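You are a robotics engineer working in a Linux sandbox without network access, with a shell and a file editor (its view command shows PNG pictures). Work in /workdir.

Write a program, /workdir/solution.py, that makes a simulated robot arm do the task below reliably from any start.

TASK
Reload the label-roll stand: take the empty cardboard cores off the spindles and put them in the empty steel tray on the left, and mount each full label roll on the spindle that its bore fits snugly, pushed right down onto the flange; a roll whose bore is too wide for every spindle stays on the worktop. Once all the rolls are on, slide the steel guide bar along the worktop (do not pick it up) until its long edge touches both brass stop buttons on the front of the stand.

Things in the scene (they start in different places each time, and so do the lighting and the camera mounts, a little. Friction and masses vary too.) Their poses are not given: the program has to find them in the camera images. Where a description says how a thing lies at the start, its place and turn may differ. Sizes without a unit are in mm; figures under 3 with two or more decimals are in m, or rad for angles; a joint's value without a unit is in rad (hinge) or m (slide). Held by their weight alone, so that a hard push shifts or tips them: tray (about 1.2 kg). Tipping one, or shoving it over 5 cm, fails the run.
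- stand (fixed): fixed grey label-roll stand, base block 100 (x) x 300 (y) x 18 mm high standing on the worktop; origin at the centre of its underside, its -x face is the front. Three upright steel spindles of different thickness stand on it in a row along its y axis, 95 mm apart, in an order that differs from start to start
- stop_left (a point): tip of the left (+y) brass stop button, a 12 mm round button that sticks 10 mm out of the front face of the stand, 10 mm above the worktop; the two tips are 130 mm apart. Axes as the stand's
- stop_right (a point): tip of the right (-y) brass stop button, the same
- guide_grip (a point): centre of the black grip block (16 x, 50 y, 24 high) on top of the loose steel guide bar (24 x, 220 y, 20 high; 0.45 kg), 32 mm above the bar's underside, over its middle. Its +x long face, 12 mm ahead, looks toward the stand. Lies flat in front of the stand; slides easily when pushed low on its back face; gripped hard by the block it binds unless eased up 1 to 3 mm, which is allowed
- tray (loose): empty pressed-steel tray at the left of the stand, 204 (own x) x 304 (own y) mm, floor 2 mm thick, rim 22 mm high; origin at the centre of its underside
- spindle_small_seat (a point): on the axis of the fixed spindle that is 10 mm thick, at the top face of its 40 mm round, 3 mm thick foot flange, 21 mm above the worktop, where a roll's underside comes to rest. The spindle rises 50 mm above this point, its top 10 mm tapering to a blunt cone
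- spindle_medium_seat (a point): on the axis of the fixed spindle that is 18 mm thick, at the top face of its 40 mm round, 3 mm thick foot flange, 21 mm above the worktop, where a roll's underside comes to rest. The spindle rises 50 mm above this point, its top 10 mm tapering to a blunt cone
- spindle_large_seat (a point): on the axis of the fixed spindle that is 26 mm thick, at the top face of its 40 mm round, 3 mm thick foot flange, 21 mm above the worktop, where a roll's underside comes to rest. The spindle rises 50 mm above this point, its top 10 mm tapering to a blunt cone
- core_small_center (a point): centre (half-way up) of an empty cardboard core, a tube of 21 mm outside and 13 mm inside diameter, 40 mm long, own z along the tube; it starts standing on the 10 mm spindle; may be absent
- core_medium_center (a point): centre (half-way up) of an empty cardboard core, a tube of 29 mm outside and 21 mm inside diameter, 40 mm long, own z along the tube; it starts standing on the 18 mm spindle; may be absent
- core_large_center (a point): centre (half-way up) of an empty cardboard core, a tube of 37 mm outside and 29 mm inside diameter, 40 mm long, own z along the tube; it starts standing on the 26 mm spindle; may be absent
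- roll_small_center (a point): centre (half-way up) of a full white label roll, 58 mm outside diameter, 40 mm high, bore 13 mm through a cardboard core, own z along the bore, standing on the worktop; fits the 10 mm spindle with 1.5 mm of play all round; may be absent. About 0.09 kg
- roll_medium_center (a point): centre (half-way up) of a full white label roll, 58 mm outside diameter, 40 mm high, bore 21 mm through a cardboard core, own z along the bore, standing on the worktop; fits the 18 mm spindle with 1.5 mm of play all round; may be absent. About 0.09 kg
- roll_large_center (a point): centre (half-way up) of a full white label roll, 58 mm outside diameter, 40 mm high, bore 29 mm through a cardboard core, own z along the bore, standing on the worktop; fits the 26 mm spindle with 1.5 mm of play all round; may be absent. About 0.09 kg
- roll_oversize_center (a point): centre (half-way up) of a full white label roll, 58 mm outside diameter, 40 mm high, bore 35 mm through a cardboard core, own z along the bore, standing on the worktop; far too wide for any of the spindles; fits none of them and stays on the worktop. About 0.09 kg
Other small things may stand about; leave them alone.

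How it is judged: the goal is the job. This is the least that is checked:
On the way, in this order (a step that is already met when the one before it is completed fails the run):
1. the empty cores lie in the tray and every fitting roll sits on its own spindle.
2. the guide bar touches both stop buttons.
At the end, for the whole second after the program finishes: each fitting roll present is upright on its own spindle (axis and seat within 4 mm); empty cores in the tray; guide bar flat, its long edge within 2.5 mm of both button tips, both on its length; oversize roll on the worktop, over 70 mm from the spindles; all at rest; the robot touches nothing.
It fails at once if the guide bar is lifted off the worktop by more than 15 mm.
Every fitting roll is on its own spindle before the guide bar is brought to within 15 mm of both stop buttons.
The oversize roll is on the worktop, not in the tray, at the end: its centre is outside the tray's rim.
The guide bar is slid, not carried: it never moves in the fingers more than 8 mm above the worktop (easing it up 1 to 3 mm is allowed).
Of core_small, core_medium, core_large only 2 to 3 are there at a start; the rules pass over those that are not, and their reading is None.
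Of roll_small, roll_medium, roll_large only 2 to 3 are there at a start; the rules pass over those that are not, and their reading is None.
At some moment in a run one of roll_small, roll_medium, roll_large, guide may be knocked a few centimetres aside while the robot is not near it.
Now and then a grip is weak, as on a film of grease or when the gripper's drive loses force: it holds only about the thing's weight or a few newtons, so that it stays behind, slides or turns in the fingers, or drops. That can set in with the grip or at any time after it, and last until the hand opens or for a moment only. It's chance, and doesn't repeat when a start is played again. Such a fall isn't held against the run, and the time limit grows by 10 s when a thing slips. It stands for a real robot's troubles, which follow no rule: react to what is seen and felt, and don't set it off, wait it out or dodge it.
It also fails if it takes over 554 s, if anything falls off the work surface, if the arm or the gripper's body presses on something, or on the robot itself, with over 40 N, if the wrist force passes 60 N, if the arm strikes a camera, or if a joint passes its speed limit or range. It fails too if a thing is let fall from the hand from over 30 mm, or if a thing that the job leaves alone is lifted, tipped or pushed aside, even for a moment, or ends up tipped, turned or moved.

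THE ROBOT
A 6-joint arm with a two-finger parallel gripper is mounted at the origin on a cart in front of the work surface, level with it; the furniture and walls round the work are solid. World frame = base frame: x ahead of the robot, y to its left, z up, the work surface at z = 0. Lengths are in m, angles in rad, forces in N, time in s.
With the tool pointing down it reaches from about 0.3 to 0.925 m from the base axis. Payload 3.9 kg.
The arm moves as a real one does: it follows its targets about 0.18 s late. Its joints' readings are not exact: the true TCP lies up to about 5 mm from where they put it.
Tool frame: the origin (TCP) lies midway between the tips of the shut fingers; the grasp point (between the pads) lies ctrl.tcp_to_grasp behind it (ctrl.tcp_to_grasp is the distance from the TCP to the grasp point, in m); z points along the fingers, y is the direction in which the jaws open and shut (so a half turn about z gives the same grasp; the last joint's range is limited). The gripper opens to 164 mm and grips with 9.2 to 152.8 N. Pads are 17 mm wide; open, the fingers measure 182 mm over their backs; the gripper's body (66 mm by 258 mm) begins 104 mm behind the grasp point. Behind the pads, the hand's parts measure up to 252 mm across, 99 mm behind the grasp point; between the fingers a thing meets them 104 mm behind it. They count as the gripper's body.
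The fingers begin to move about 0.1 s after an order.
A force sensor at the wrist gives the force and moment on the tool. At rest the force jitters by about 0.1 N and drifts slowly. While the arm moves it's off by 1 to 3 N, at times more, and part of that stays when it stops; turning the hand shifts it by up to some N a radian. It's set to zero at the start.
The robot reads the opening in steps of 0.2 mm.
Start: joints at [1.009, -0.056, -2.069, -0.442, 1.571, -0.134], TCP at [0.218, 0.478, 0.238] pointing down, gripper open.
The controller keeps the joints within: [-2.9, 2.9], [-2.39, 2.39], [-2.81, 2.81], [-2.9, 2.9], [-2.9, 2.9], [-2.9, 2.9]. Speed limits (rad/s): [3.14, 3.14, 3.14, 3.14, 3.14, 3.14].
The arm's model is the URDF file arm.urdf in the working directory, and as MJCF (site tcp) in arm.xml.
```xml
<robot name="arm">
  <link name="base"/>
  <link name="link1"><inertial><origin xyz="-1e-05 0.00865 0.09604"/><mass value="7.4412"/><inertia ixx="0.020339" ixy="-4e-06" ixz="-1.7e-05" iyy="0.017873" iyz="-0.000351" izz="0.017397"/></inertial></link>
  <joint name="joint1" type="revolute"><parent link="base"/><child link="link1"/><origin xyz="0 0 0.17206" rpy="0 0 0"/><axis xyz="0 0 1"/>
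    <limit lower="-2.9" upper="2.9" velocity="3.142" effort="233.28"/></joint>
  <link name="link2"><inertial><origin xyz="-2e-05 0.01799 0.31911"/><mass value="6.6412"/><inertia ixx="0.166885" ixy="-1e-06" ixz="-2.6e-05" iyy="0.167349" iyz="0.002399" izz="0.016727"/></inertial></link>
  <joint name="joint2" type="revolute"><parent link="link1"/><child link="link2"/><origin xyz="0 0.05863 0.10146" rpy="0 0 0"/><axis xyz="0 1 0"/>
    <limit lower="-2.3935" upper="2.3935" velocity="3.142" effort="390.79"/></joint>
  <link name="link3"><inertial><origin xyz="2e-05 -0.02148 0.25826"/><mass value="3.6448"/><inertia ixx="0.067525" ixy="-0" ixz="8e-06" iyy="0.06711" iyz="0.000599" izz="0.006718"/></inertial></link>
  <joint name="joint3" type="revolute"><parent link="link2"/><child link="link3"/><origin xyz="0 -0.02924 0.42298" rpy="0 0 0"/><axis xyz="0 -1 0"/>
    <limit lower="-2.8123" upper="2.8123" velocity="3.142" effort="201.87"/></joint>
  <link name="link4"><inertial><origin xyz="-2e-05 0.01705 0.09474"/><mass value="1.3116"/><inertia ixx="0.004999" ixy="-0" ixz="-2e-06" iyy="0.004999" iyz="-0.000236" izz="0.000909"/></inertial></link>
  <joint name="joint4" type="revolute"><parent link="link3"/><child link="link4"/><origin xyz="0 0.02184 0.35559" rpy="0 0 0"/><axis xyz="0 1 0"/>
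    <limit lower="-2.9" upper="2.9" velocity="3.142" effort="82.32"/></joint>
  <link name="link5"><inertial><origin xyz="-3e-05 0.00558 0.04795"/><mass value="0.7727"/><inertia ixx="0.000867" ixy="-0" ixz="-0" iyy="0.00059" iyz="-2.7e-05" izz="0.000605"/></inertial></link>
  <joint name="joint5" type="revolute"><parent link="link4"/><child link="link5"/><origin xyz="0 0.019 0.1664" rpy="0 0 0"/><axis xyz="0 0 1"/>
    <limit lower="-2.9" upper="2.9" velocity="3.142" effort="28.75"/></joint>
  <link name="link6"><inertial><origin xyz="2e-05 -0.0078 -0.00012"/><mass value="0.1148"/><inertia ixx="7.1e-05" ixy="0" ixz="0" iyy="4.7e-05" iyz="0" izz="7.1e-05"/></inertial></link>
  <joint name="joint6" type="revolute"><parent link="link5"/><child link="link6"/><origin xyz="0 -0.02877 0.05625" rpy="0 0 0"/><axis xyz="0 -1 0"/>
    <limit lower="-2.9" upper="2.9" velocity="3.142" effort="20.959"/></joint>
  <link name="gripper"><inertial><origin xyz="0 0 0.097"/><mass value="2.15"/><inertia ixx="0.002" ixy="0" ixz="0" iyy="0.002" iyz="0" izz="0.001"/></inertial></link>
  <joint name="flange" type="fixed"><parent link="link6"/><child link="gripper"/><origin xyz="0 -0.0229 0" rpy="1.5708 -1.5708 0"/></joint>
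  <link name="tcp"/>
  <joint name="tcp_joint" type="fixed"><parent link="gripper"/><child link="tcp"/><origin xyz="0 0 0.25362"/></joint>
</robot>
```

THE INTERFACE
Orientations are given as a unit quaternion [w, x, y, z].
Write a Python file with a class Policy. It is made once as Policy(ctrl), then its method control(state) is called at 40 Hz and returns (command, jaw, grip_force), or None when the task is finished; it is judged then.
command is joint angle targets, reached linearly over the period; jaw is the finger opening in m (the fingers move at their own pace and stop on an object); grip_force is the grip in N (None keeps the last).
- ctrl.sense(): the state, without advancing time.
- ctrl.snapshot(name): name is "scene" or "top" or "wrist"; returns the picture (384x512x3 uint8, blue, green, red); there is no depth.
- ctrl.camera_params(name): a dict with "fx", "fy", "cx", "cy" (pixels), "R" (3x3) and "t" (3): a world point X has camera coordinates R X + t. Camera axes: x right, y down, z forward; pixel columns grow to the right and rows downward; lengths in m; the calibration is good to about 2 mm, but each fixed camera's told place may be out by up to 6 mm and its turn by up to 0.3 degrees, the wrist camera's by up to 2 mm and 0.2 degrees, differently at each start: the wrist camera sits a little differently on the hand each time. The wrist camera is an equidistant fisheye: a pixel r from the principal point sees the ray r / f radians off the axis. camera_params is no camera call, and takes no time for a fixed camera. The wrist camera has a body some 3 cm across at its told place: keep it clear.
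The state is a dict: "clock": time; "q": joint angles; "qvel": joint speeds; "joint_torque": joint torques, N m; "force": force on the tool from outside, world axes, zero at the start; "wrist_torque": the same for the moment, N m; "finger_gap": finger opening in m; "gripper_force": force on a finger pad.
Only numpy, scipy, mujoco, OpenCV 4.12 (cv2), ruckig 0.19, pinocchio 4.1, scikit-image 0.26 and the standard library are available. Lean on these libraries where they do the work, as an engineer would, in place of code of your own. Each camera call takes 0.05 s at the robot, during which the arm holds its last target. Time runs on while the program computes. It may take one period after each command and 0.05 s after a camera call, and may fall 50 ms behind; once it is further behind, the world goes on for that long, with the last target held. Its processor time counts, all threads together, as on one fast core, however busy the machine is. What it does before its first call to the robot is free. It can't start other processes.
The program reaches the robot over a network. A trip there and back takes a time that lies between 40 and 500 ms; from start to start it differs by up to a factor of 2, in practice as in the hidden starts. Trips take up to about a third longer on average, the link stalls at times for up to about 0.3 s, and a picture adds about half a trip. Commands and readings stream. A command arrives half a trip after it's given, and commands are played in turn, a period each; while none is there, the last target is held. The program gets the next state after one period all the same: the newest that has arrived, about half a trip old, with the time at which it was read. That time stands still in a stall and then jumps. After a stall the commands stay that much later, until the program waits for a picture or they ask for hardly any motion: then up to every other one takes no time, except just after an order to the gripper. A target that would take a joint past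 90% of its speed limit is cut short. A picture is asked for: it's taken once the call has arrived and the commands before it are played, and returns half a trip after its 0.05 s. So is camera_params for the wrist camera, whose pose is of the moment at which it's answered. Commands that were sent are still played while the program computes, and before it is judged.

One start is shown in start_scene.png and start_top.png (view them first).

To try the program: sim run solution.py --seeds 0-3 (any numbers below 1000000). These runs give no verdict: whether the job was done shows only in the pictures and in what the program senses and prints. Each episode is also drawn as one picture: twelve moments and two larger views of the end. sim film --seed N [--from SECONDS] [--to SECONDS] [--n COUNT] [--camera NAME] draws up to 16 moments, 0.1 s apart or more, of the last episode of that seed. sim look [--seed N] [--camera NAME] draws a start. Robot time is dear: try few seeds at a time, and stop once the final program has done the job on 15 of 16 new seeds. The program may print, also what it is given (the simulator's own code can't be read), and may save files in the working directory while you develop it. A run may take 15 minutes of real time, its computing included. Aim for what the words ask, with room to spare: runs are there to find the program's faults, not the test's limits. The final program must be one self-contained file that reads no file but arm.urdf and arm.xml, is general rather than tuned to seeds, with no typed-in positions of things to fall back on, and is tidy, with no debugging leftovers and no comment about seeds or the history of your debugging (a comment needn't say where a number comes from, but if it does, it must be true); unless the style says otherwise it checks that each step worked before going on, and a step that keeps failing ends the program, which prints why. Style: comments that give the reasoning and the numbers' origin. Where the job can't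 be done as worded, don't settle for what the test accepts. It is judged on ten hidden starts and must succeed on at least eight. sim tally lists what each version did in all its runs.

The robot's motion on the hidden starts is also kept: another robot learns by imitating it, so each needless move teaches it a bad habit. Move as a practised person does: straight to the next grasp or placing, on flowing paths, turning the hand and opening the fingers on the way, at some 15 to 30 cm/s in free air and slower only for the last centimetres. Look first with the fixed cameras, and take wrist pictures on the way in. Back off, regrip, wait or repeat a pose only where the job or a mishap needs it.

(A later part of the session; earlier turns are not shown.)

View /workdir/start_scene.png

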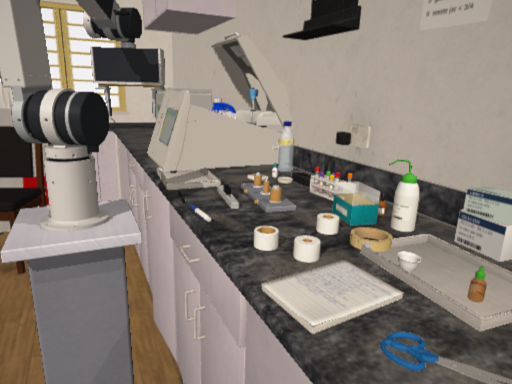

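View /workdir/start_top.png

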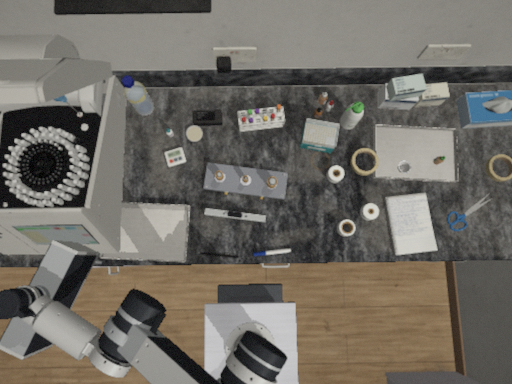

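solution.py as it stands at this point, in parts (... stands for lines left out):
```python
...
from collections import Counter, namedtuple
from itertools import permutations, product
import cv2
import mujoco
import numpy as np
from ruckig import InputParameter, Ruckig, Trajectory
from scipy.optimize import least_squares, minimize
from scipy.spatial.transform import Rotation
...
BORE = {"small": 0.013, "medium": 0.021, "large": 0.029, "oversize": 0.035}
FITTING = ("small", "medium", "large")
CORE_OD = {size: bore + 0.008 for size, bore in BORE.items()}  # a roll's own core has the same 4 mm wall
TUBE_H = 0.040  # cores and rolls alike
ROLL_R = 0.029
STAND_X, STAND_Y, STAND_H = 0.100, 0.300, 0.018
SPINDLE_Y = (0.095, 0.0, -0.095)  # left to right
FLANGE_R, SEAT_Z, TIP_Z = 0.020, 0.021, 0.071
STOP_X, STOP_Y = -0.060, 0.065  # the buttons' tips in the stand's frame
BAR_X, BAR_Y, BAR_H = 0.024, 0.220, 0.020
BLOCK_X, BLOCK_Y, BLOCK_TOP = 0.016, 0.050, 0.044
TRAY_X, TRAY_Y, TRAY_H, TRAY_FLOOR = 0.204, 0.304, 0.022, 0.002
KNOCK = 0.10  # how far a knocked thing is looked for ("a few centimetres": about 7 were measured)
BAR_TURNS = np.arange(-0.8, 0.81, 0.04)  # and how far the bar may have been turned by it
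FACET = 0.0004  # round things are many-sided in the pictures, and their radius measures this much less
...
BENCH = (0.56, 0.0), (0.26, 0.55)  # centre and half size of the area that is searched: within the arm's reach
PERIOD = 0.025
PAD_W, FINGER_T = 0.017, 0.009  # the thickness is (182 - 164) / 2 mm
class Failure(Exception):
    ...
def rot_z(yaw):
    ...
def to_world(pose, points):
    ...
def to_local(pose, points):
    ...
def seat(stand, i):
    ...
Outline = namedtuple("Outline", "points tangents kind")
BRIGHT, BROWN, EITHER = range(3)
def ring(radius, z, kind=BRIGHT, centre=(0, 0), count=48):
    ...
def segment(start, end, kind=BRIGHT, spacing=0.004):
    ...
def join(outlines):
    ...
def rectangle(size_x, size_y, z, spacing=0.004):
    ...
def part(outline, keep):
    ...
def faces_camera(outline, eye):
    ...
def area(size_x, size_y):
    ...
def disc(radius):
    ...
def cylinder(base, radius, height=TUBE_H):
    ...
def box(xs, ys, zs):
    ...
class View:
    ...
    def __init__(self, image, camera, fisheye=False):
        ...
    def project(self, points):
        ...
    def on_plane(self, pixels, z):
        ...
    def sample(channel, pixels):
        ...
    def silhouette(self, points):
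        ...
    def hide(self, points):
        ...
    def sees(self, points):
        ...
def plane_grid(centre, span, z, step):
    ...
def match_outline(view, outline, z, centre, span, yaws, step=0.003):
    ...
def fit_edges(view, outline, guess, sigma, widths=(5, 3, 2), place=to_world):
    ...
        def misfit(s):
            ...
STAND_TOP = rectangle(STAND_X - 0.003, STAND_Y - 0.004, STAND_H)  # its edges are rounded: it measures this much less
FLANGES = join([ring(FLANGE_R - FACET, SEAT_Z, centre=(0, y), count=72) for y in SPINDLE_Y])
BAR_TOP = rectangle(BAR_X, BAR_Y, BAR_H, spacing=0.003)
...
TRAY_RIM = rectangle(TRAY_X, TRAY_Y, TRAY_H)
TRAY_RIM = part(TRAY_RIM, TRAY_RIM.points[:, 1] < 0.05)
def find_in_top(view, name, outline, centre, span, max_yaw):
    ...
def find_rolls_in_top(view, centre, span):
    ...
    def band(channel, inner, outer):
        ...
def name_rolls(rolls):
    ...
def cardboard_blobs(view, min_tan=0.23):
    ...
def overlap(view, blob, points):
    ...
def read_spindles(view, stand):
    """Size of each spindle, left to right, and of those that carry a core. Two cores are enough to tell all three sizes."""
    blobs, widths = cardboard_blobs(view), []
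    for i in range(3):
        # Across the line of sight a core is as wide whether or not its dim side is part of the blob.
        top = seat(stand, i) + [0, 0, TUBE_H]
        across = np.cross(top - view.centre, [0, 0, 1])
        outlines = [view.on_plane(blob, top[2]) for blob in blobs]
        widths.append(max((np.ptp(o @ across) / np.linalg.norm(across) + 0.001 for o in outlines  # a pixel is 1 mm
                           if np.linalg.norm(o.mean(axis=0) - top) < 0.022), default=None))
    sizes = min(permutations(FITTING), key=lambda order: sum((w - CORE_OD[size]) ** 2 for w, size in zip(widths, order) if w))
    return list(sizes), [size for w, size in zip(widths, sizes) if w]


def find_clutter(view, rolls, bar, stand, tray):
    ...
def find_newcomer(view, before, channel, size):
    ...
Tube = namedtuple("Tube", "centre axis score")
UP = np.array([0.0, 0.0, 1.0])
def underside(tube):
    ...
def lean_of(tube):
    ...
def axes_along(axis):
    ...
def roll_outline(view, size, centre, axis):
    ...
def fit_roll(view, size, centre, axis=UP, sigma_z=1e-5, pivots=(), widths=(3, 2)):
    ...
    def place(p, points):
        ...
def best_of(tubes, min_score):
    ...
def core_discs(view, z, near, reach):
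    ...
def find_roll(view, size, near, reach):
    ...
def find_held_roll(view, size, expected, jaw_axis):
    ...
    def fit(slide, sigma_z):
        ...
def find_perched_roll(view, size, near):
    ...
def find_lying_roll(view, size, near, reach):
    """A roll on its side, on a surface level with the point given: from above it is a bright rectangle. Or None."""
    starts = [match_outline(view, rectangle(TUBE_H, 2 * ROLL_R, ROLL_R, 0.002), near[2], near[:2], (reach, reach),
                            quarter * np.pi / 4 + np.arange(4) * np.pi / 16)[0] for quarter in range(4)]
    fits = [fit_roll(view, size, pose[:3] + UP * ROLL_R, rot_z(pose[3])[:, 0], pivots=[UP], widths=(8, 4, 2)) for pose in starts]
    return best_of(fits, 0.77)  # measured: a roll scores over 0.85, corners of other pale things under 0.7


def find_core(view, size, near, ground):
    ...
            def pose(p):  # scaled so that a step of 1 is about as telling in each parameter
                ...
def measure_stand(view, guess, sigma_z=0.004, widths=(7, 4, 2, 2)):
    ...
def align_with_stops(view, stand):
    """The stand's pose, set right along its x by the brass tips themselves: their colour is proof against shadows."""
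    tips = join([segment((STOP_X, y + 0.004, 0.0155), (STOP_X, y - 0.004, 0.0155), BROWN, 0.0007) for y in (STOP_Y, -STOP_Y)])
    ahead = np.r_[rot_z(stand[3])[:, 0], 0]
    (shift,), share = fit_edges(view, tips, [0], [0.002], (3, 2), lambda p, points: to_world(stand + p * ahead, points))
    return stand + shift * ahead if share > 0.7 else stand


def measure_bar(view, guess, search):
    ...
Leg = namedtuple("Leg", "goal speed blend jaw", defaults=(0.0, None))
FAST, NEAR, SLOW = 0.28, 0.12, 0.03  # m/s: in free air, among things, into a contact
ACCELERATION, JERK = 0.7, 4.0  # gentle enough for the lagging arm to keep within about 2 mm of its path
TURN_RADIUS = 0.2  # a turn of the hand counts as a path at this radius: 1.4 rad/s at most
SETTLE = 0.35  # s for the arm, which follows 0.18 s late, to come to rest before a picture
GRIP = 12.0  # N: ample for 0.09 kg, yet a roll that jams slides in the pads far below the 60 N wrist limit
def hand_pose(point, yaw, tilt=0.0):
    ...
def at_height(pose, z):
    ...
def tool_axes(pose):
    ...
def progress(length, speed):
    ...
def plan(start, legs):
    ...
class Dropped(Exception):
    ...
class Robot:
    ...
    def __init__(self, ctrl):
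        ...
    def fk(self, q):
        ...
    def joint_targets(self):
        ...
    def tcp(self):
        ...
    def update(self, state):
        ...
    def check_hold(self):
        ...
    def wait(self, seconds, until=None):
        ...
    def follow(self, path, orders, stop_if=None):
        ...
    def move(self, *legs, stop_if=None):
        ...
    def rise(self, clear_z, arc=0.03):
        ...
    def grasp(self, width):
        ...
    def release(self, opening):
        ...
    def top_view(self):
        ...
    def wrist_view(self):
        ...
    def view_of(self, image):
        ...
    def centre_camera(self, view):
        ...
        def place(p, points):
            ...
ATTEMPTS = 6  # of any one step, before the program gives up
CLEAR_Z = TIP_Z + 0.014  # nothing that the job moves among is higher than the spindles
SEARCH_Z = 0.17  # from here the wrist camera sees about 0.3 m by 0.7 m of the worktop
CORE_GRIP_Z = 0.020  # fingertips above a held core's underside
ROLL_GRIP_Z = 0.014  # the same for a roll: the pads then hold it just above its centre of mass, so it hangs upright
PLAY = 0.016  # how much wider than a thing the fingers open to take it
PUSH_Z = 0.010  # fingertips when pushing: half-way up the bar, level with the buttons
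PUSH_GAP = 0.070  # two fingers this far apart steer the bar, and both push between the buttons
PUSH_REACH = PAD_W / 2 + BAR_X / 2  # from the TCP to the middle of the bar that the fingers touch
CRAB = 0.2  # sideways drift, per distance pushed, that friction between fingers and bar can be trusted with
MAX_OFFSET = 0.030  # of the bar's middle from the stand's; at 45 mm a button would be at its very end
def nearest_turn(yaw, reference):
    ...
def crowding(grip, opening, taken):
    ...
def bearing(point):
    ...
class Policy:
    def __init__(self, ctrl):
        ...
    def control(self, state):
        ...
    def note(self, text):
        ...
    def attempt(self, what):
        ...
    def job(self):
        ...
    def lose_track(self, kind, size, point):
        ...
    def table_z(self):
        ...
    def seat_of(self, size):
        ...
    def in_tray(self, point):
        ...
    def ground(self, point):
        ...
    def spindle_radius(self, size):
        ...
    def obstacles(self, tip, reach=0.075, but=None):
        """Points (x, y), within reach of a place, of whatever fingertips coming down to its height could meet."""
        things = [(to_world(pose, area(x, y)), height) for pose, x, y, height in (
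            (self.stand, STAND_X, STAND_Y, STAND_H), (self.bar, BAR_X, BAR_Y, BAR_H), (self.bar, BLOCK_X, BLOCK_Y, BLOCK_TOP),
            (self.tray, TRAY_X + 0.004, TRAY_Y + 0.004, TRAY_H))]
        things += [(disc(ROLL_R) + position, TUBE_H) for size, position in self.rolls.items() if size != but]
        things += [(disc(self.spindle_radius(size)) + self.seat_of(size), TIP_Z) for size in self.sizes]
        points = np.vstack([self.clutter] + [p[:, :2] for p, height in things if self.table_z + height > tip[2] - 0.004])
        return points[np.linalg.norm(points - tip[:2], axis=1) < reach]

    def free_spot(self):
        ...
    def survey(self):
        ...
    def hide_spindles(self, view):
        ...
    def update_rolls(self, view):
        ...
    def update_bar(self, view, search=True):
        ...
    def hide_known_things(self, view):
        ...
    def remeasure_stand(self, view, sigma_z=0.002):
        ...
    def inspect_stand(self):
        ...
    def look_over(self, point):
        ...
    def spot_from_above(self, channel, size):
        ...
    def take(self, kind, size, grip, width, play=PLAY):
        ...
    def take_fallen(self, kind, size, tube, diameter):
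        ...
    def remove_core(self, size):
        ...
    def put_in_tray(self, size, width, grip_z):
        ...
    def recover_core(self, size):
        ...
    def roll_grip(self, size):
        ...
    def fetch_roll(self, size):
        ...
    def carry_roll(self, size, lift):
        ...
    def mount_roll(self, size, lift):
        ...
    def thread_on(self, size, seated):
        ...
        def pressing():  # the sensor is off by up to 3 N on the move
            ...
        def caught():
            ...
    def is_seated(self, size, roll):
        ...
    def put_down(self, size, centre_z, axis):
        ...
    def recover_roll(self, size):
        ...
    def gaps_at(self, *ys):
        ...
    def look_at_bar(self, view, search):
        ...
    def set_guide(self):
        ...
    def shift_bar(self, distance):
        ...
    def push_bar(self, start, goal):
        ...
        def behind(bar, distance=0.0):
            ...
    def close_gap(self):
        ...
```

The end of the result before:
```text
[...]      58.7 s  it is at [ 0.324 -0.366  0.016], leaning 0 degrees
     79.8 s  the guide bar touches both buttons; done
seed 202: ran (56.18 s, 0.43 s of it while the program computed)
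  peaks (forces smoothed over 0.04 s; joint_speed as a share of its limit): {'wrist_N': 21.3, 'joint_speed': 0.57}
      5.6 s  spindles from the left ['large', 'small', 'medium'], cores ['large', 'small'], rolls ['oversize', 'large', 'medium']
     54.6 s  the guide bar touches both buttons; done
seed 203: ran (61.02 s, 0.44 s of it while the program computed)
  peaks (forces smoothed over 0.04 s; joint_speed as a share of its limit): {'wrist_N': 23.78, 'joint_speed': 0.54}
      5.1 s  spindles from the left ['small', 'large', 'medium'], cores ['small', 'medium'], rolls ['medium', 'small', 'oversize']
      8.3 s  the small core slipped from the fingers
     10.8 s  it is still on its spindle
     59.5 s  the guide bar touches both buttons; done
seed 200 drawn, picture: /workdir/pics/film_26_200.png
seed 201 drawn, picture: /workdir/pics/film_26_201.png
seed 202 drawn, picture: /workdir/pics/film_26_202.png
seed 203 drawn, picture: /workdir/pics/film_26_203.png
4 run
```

```bash
cd /workdir; cp solution.py dev/before.py; python3 - <<'E'
import ast
s=open('solution.py').read()
def rep(a,b):
    global s
    assert s.count(a)==1,a
    s=s.replace(a,b)
rep("min(permutations(FITTING), key=lambda order: sum((w","min(permutations(FITTING),\n                key=lambda order: sum((w")
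rep("widths=(8, 4, 2)) for pose in starts]","widths=(8, 4, 2))\n            for pose in starts]")
rep("BROWN, 0.0007) for y in (STOP_Y, -STOP_Y)])","BROWN, 0.0007)\n                 for y in (STOP_Y, -STOP_Y)])")
rep("BAR_Y, BAR_H), (self.bar, BLOCK_X, BLOCK_Y, BLOCK_TOP),\n            (self.tray","BAR_Y, BAR_H),\n            (self.bar, BLOCK_X, BLOCK_Y, BLOCK_TOP), (self.tray")
open('solution.py','w').write(s)
print('same code:',ast.dump(ast.parse(s))==ast.dump(ast.parse(open('dev/before.py').read())))
E
sim run solution.py --seeds 204-209 | grep -v -e "set the" -e seated -e printed -e drawn;  sim run solution.py --seeds 210-215 | grep -v -e "set the" -e seated -e printed -e drawn
python3 - <<'E'
import cv2,glob,numpy as np
T=[]
for s in range(200,216):
    im=cv2.imread(glob.glob(f'/workdir/pics/film_*_{s}.png')[0]); t=np.hstack([im[700:960,110:490],im[770:1030,720:1100]]).copy()
    cv2.putText(t,str(s),(5,25),0,.8,(0,0,255),2); T.append(t)
for k,n in enumerate('ab'): cv2.imwrite(f'/workdir/{n}.png',np.vstack([np.hstack(T[k*8+i*2:k*8+i*2+2]) for i in range(4)]))
E
```

View /workdir/a.png

View /workdir/b.png

```text
same code: True
seed 204: ran (74.62 s, 0.5 s of it while the program computed)
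  peaks (forces smoothed over 0.04 s; joint_speed as a share of its limit): {'wrist_N': 25.43, 'joint_speed': 0.57}
      5.2 s  spindles from the left ['medium', 'large', 'small'], cores ['medium', 'large', 'small'], rolls ['small', 'large', 'medium', 'oversize']
     73.1 s  the guide bar touches both buttons; done
seed 205: ran (65.14 s, 0.35 s of it while the program computed)
  peaks (forces smoothed over 0.04 s; joint_speed as a share of its limit): {'wrist_N': 25.7, 'joint_speed': 0.58}
      4.8 s  spindles from the left ['medium', 'large', 'small'], cores ['large', 'small'], rolls ['large', 'medium', 'small', 'oversize']
     63.5 s  the guide bar touches both buttons; done
seed 206: ran (72.35 s, 0.43 s of it while the program computed)
  peaks (forces smoothed over 0.04 s; joint_speed as a share of its limit): {'wrist_N': 23.06, 'joint_speed': 0.58}
      5.3 s  spindles from the left ['large', 'medium', 'small'], cores ['large', 'medium', 'small'], rolls ['medium', 'large', 'small', 'oversize']
     70.8 s  the guide bar touches both buttons; done
seed 207: ran (59.95 s, 0.46 s of it while the program computed)
  peaks (forces smoothed over 0.04 s; joint_speed as a share of its limit): {'wrist_N': 25.76, 'joint_speed': 0.58}
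      5.4 s  spindles from the left ['medium', 'large', 'small'], cores ['medium', 'large', 'small'], rolls ['large', 'oversize', 'small']
     58.4 s  the guide bar touches both buttons; done
seed 208: ran (69.68 s, 0.62 s of it while the program computed)
  peaks (forces smoothed over 0.04 s; joint_speed as a share of its limit): {'wrist_N': 21.15, 'joint_speed': 0.56}
      5.2 s  spindles from the left ['small', 'medium', 'large'], cores ['small', 'medium', 'large'], rolls ['oversize', 'large', 'medium', 'small']
     68.2 s  the guide bar touches both buttons; done
seed 209: ran (82.42 s, 0.6 s of it while the program computed)
  peaks (forces smoothed over 0.04 s; joint_speed as a share of its limit): {'wrist_N': 27.07, 'joint_speed': 0.59}
      5.2 s  spindles from the left ['large', 'medium', 'small'], cores ['large', 'medium', 'small'], rolls ['large', 'oversize', 'small', 'medium']
      8.6 s  the large core slipped from the fingers
     11.1 s  it is still on its spindle
     20.5 s  the medium core slipped from the fingers
     22.8 s  it is still on its spindle
     80.9 s  the guide bar touches both buttons; done
6 run
seed 210: ran (60.58 s, 0.33 s of it while the program computed)
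  peaks (forces smoothed over 0.04 s; joint_speed as a share of its limit): {'wrist_N': 19.47, 'joint_speed': 0.56}
      5.3 s  spindles from the left ['small', 'medium', 'large'], cores ['small', 'medium', 'large'], rolls ['medium', 'oversize', 'large']
     59.0 s  the guide bar touches both buttons; done
seed 211: ran (66.38 s, 0.45 s of it while the program computed)
  peaks (forces smoothed over 0.04 s; joint_speed as a share of its limit): {'wrist_N': 22.67, 'joint_speed': 0.61}
      5.3 s  spindles from the left ['medium', 'large', 'small'], cores ['medium', 'large'], rolls ['medium', 'large', 'small', 'oversize']
     64.8 s  the guide bar touches both buttons; done
seed 212: ran (60.35 s, 0.38 s of it while the program computed)
  peaks (forces smoothed over 0.04 s; joint_speed as a share of its limit): {'wrist_N': 26.84, 'joint_speed': 0.6}
      5.1 s  spindles from the left ['medium', 'small', 'large'], cores ['medium', 'small', 'large'], rolls ['large', 'medium', 'oversize']
     58.8 s  the guide bar touches both buttons; done
seed 213: ran (51.75 s, 0.47 s of it while the program computed)
  peaks (forces smoothed over 0.04 s; joint_speed as a share of its limit): {'wrist_N': 16.05, 'joint_speed': 0.54}
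      5.2 s  spindles from the left ['small', 'large', 'medium'], cores ['small', 'medium'], rolls ['medium', 'large', 'oversize']
     50.2 s  the guide bar touches both buttons; done
seed 214: ran (54.75 s, 0.36 s of it while the program computed)
  peaks (forces smoothed over 0.04 s; joint_speed as a share of its limit): {'wrist_N': 28.62, 'joint_speed': 0.58}
      5.3 s  spindles from the left ['medium', 'large', 'small'], cores ['medium', 'large'], rolls ['medium', 'small', 'oversize']
     53.0 s  the guide bar touches both buttons; done
seed 215: ran (52.73 s, 0.26 s of it while the program computed)
  peaks (forces smoothed over 0.04 s; joint_speed as a share of its limit): {'wrist_N': 21.98, 'joint_speed': 0.57}
      5.0 s  spindles from the left ['small', 'medium', 'large'], cores ['small', 'medium'], rolls ['oversize', 'large', 'small']
     51.2 s  the guide bar touches both buttons; done
6 run
```

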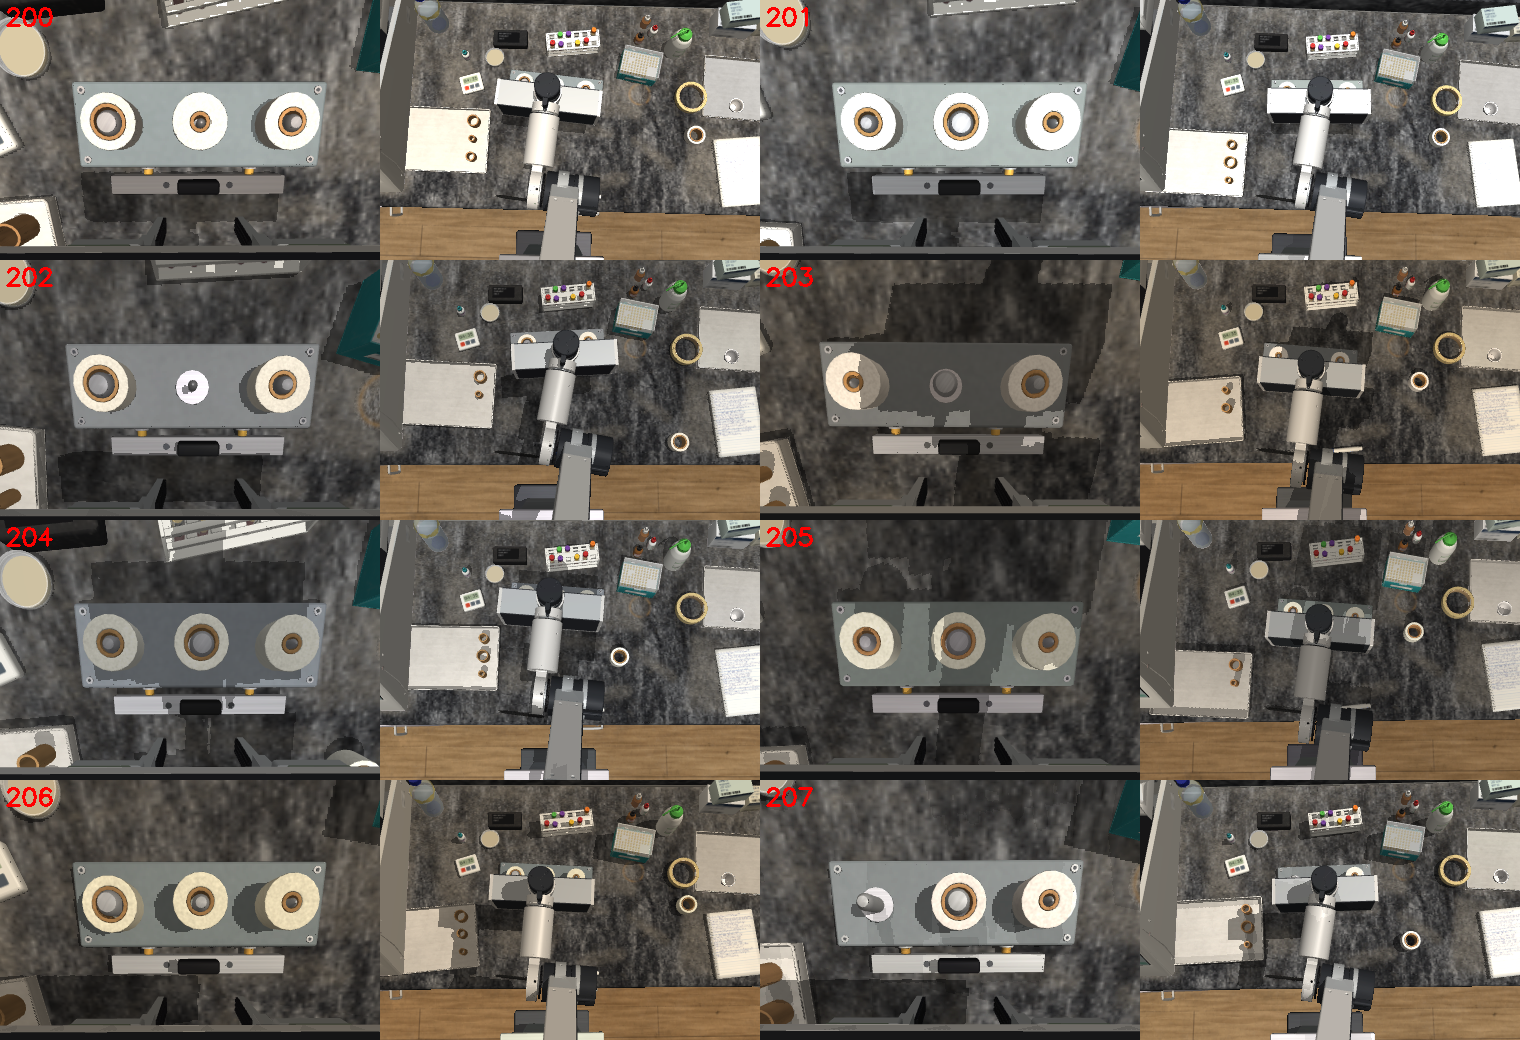

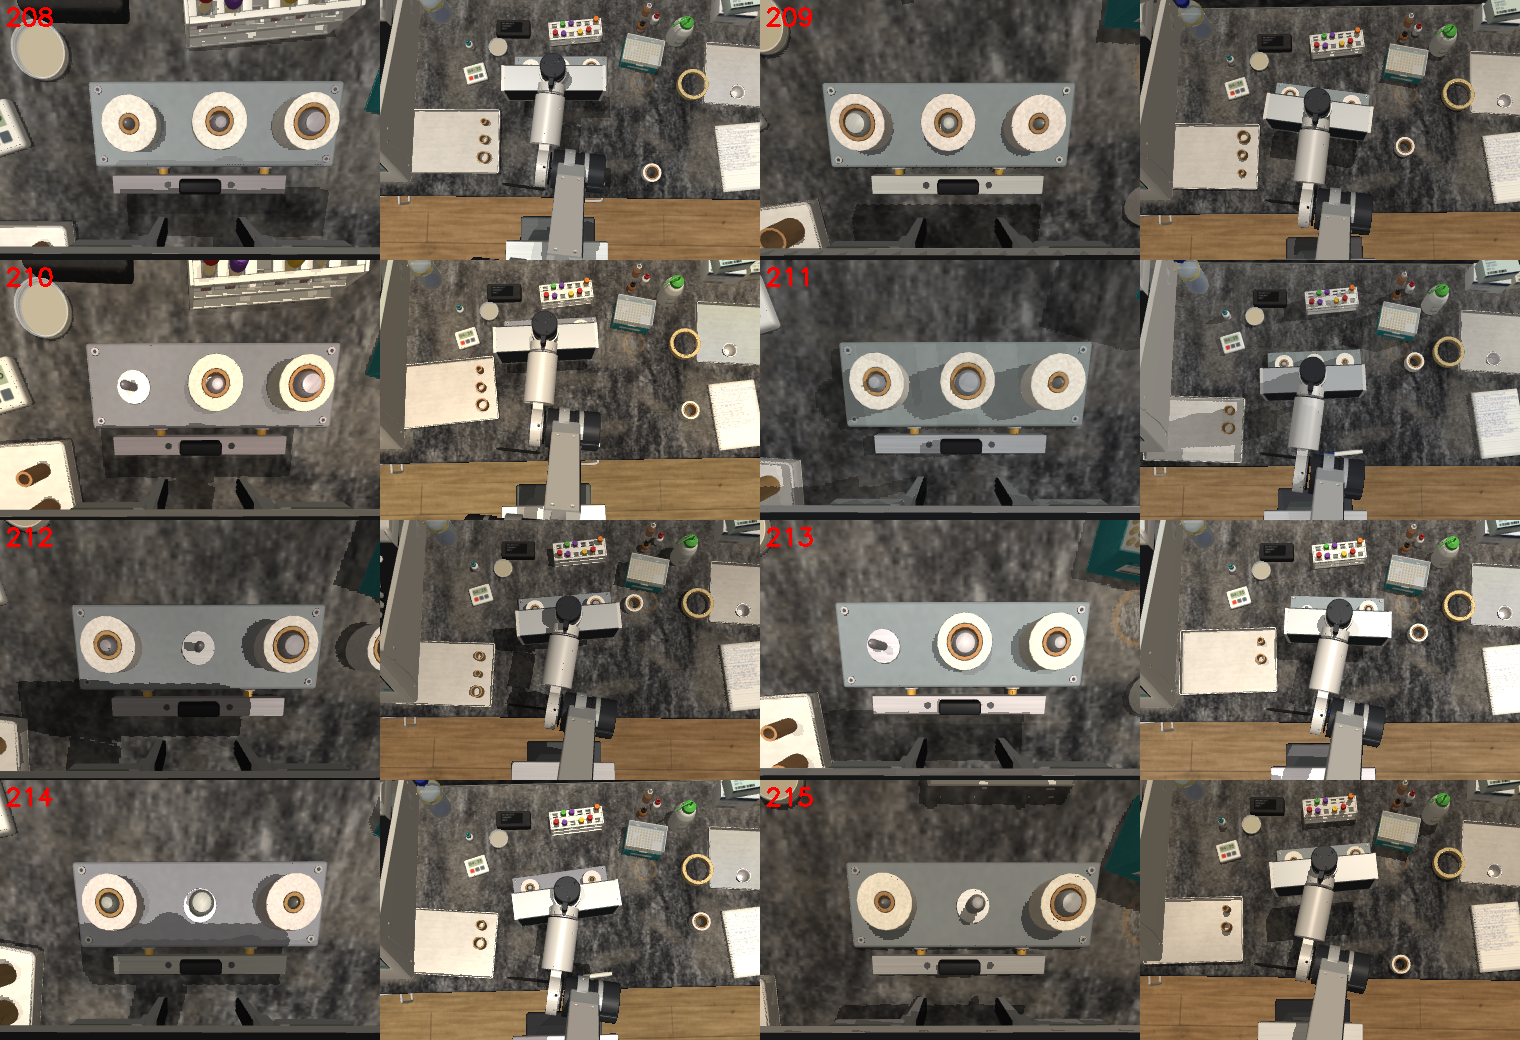

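```bash
cd /workdir; sim tally | tail -30; grep -n -i -e dbg -e seed -e "open(" -e pickle solution.py; rm -f a.png b.png; ls
```

```text
version 1, dev/probe0.py: 1 runs, on seeds 0; peak wrist force 0 N, highest fall 0 mm, largest shift of a thing to be left alone 0 mm
version 2, dev/probe1.py: 1 runs, on seeds 0; peak wrist force 61 N, highest fall 0 mm, largest shift of a thing to be left alone 0 mm
version 3, dev/probe1.py: 1 runs, on seeds 0; peak wrist force 3 N, highest fall 0 mm, largest shift of a thing to be left alone 0 mm
version 4, dev/run.py: 2 runs, on seeds 0-1; peak wrist force 30 N, highest fall 0 mm, largest shift of a thing to be left alone 0 mm
version 5, dev/run.py: 4 runs, on seeds 2-5; peak wrist force 26 N, highest fall 28 mm, largest shift of a thing to be left alone 0 mm
version 6, dev/run.py: 6 runs, on seeds 4-9; peak wrist force 26 N, highest fall 0 mm, largest shift of a thing to be left alone 0 mm
version 7, dev/runi.py: 3 runs, on seeds 10-12; peak wrist force 59 N, highest fall 84 mm, largest shift of a thing to be left alone 0 mm
version 8, dev/runi.py: 4 runs, on seeds 11-14; peak wrist force 29 N, highest fall 83 mm, largest shift of a thing to be left alone 0 mm
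version 9, solution.py: 4 runs, on seeds 200-203; peak wrist force 25 N, highest fall 0 mm, largest shift of a thing to be left alone 0 mm
version 10, solution.py as it stands: 12 runs, on seeds 204-215; peak wrist force 29 N, highest fall 0 mm, largest shift of a thing to be left alone 0 mm
arm.urdf
arm.xml
data
dev
looks
pics
solution.py
start_scene.png
start_top.png
```

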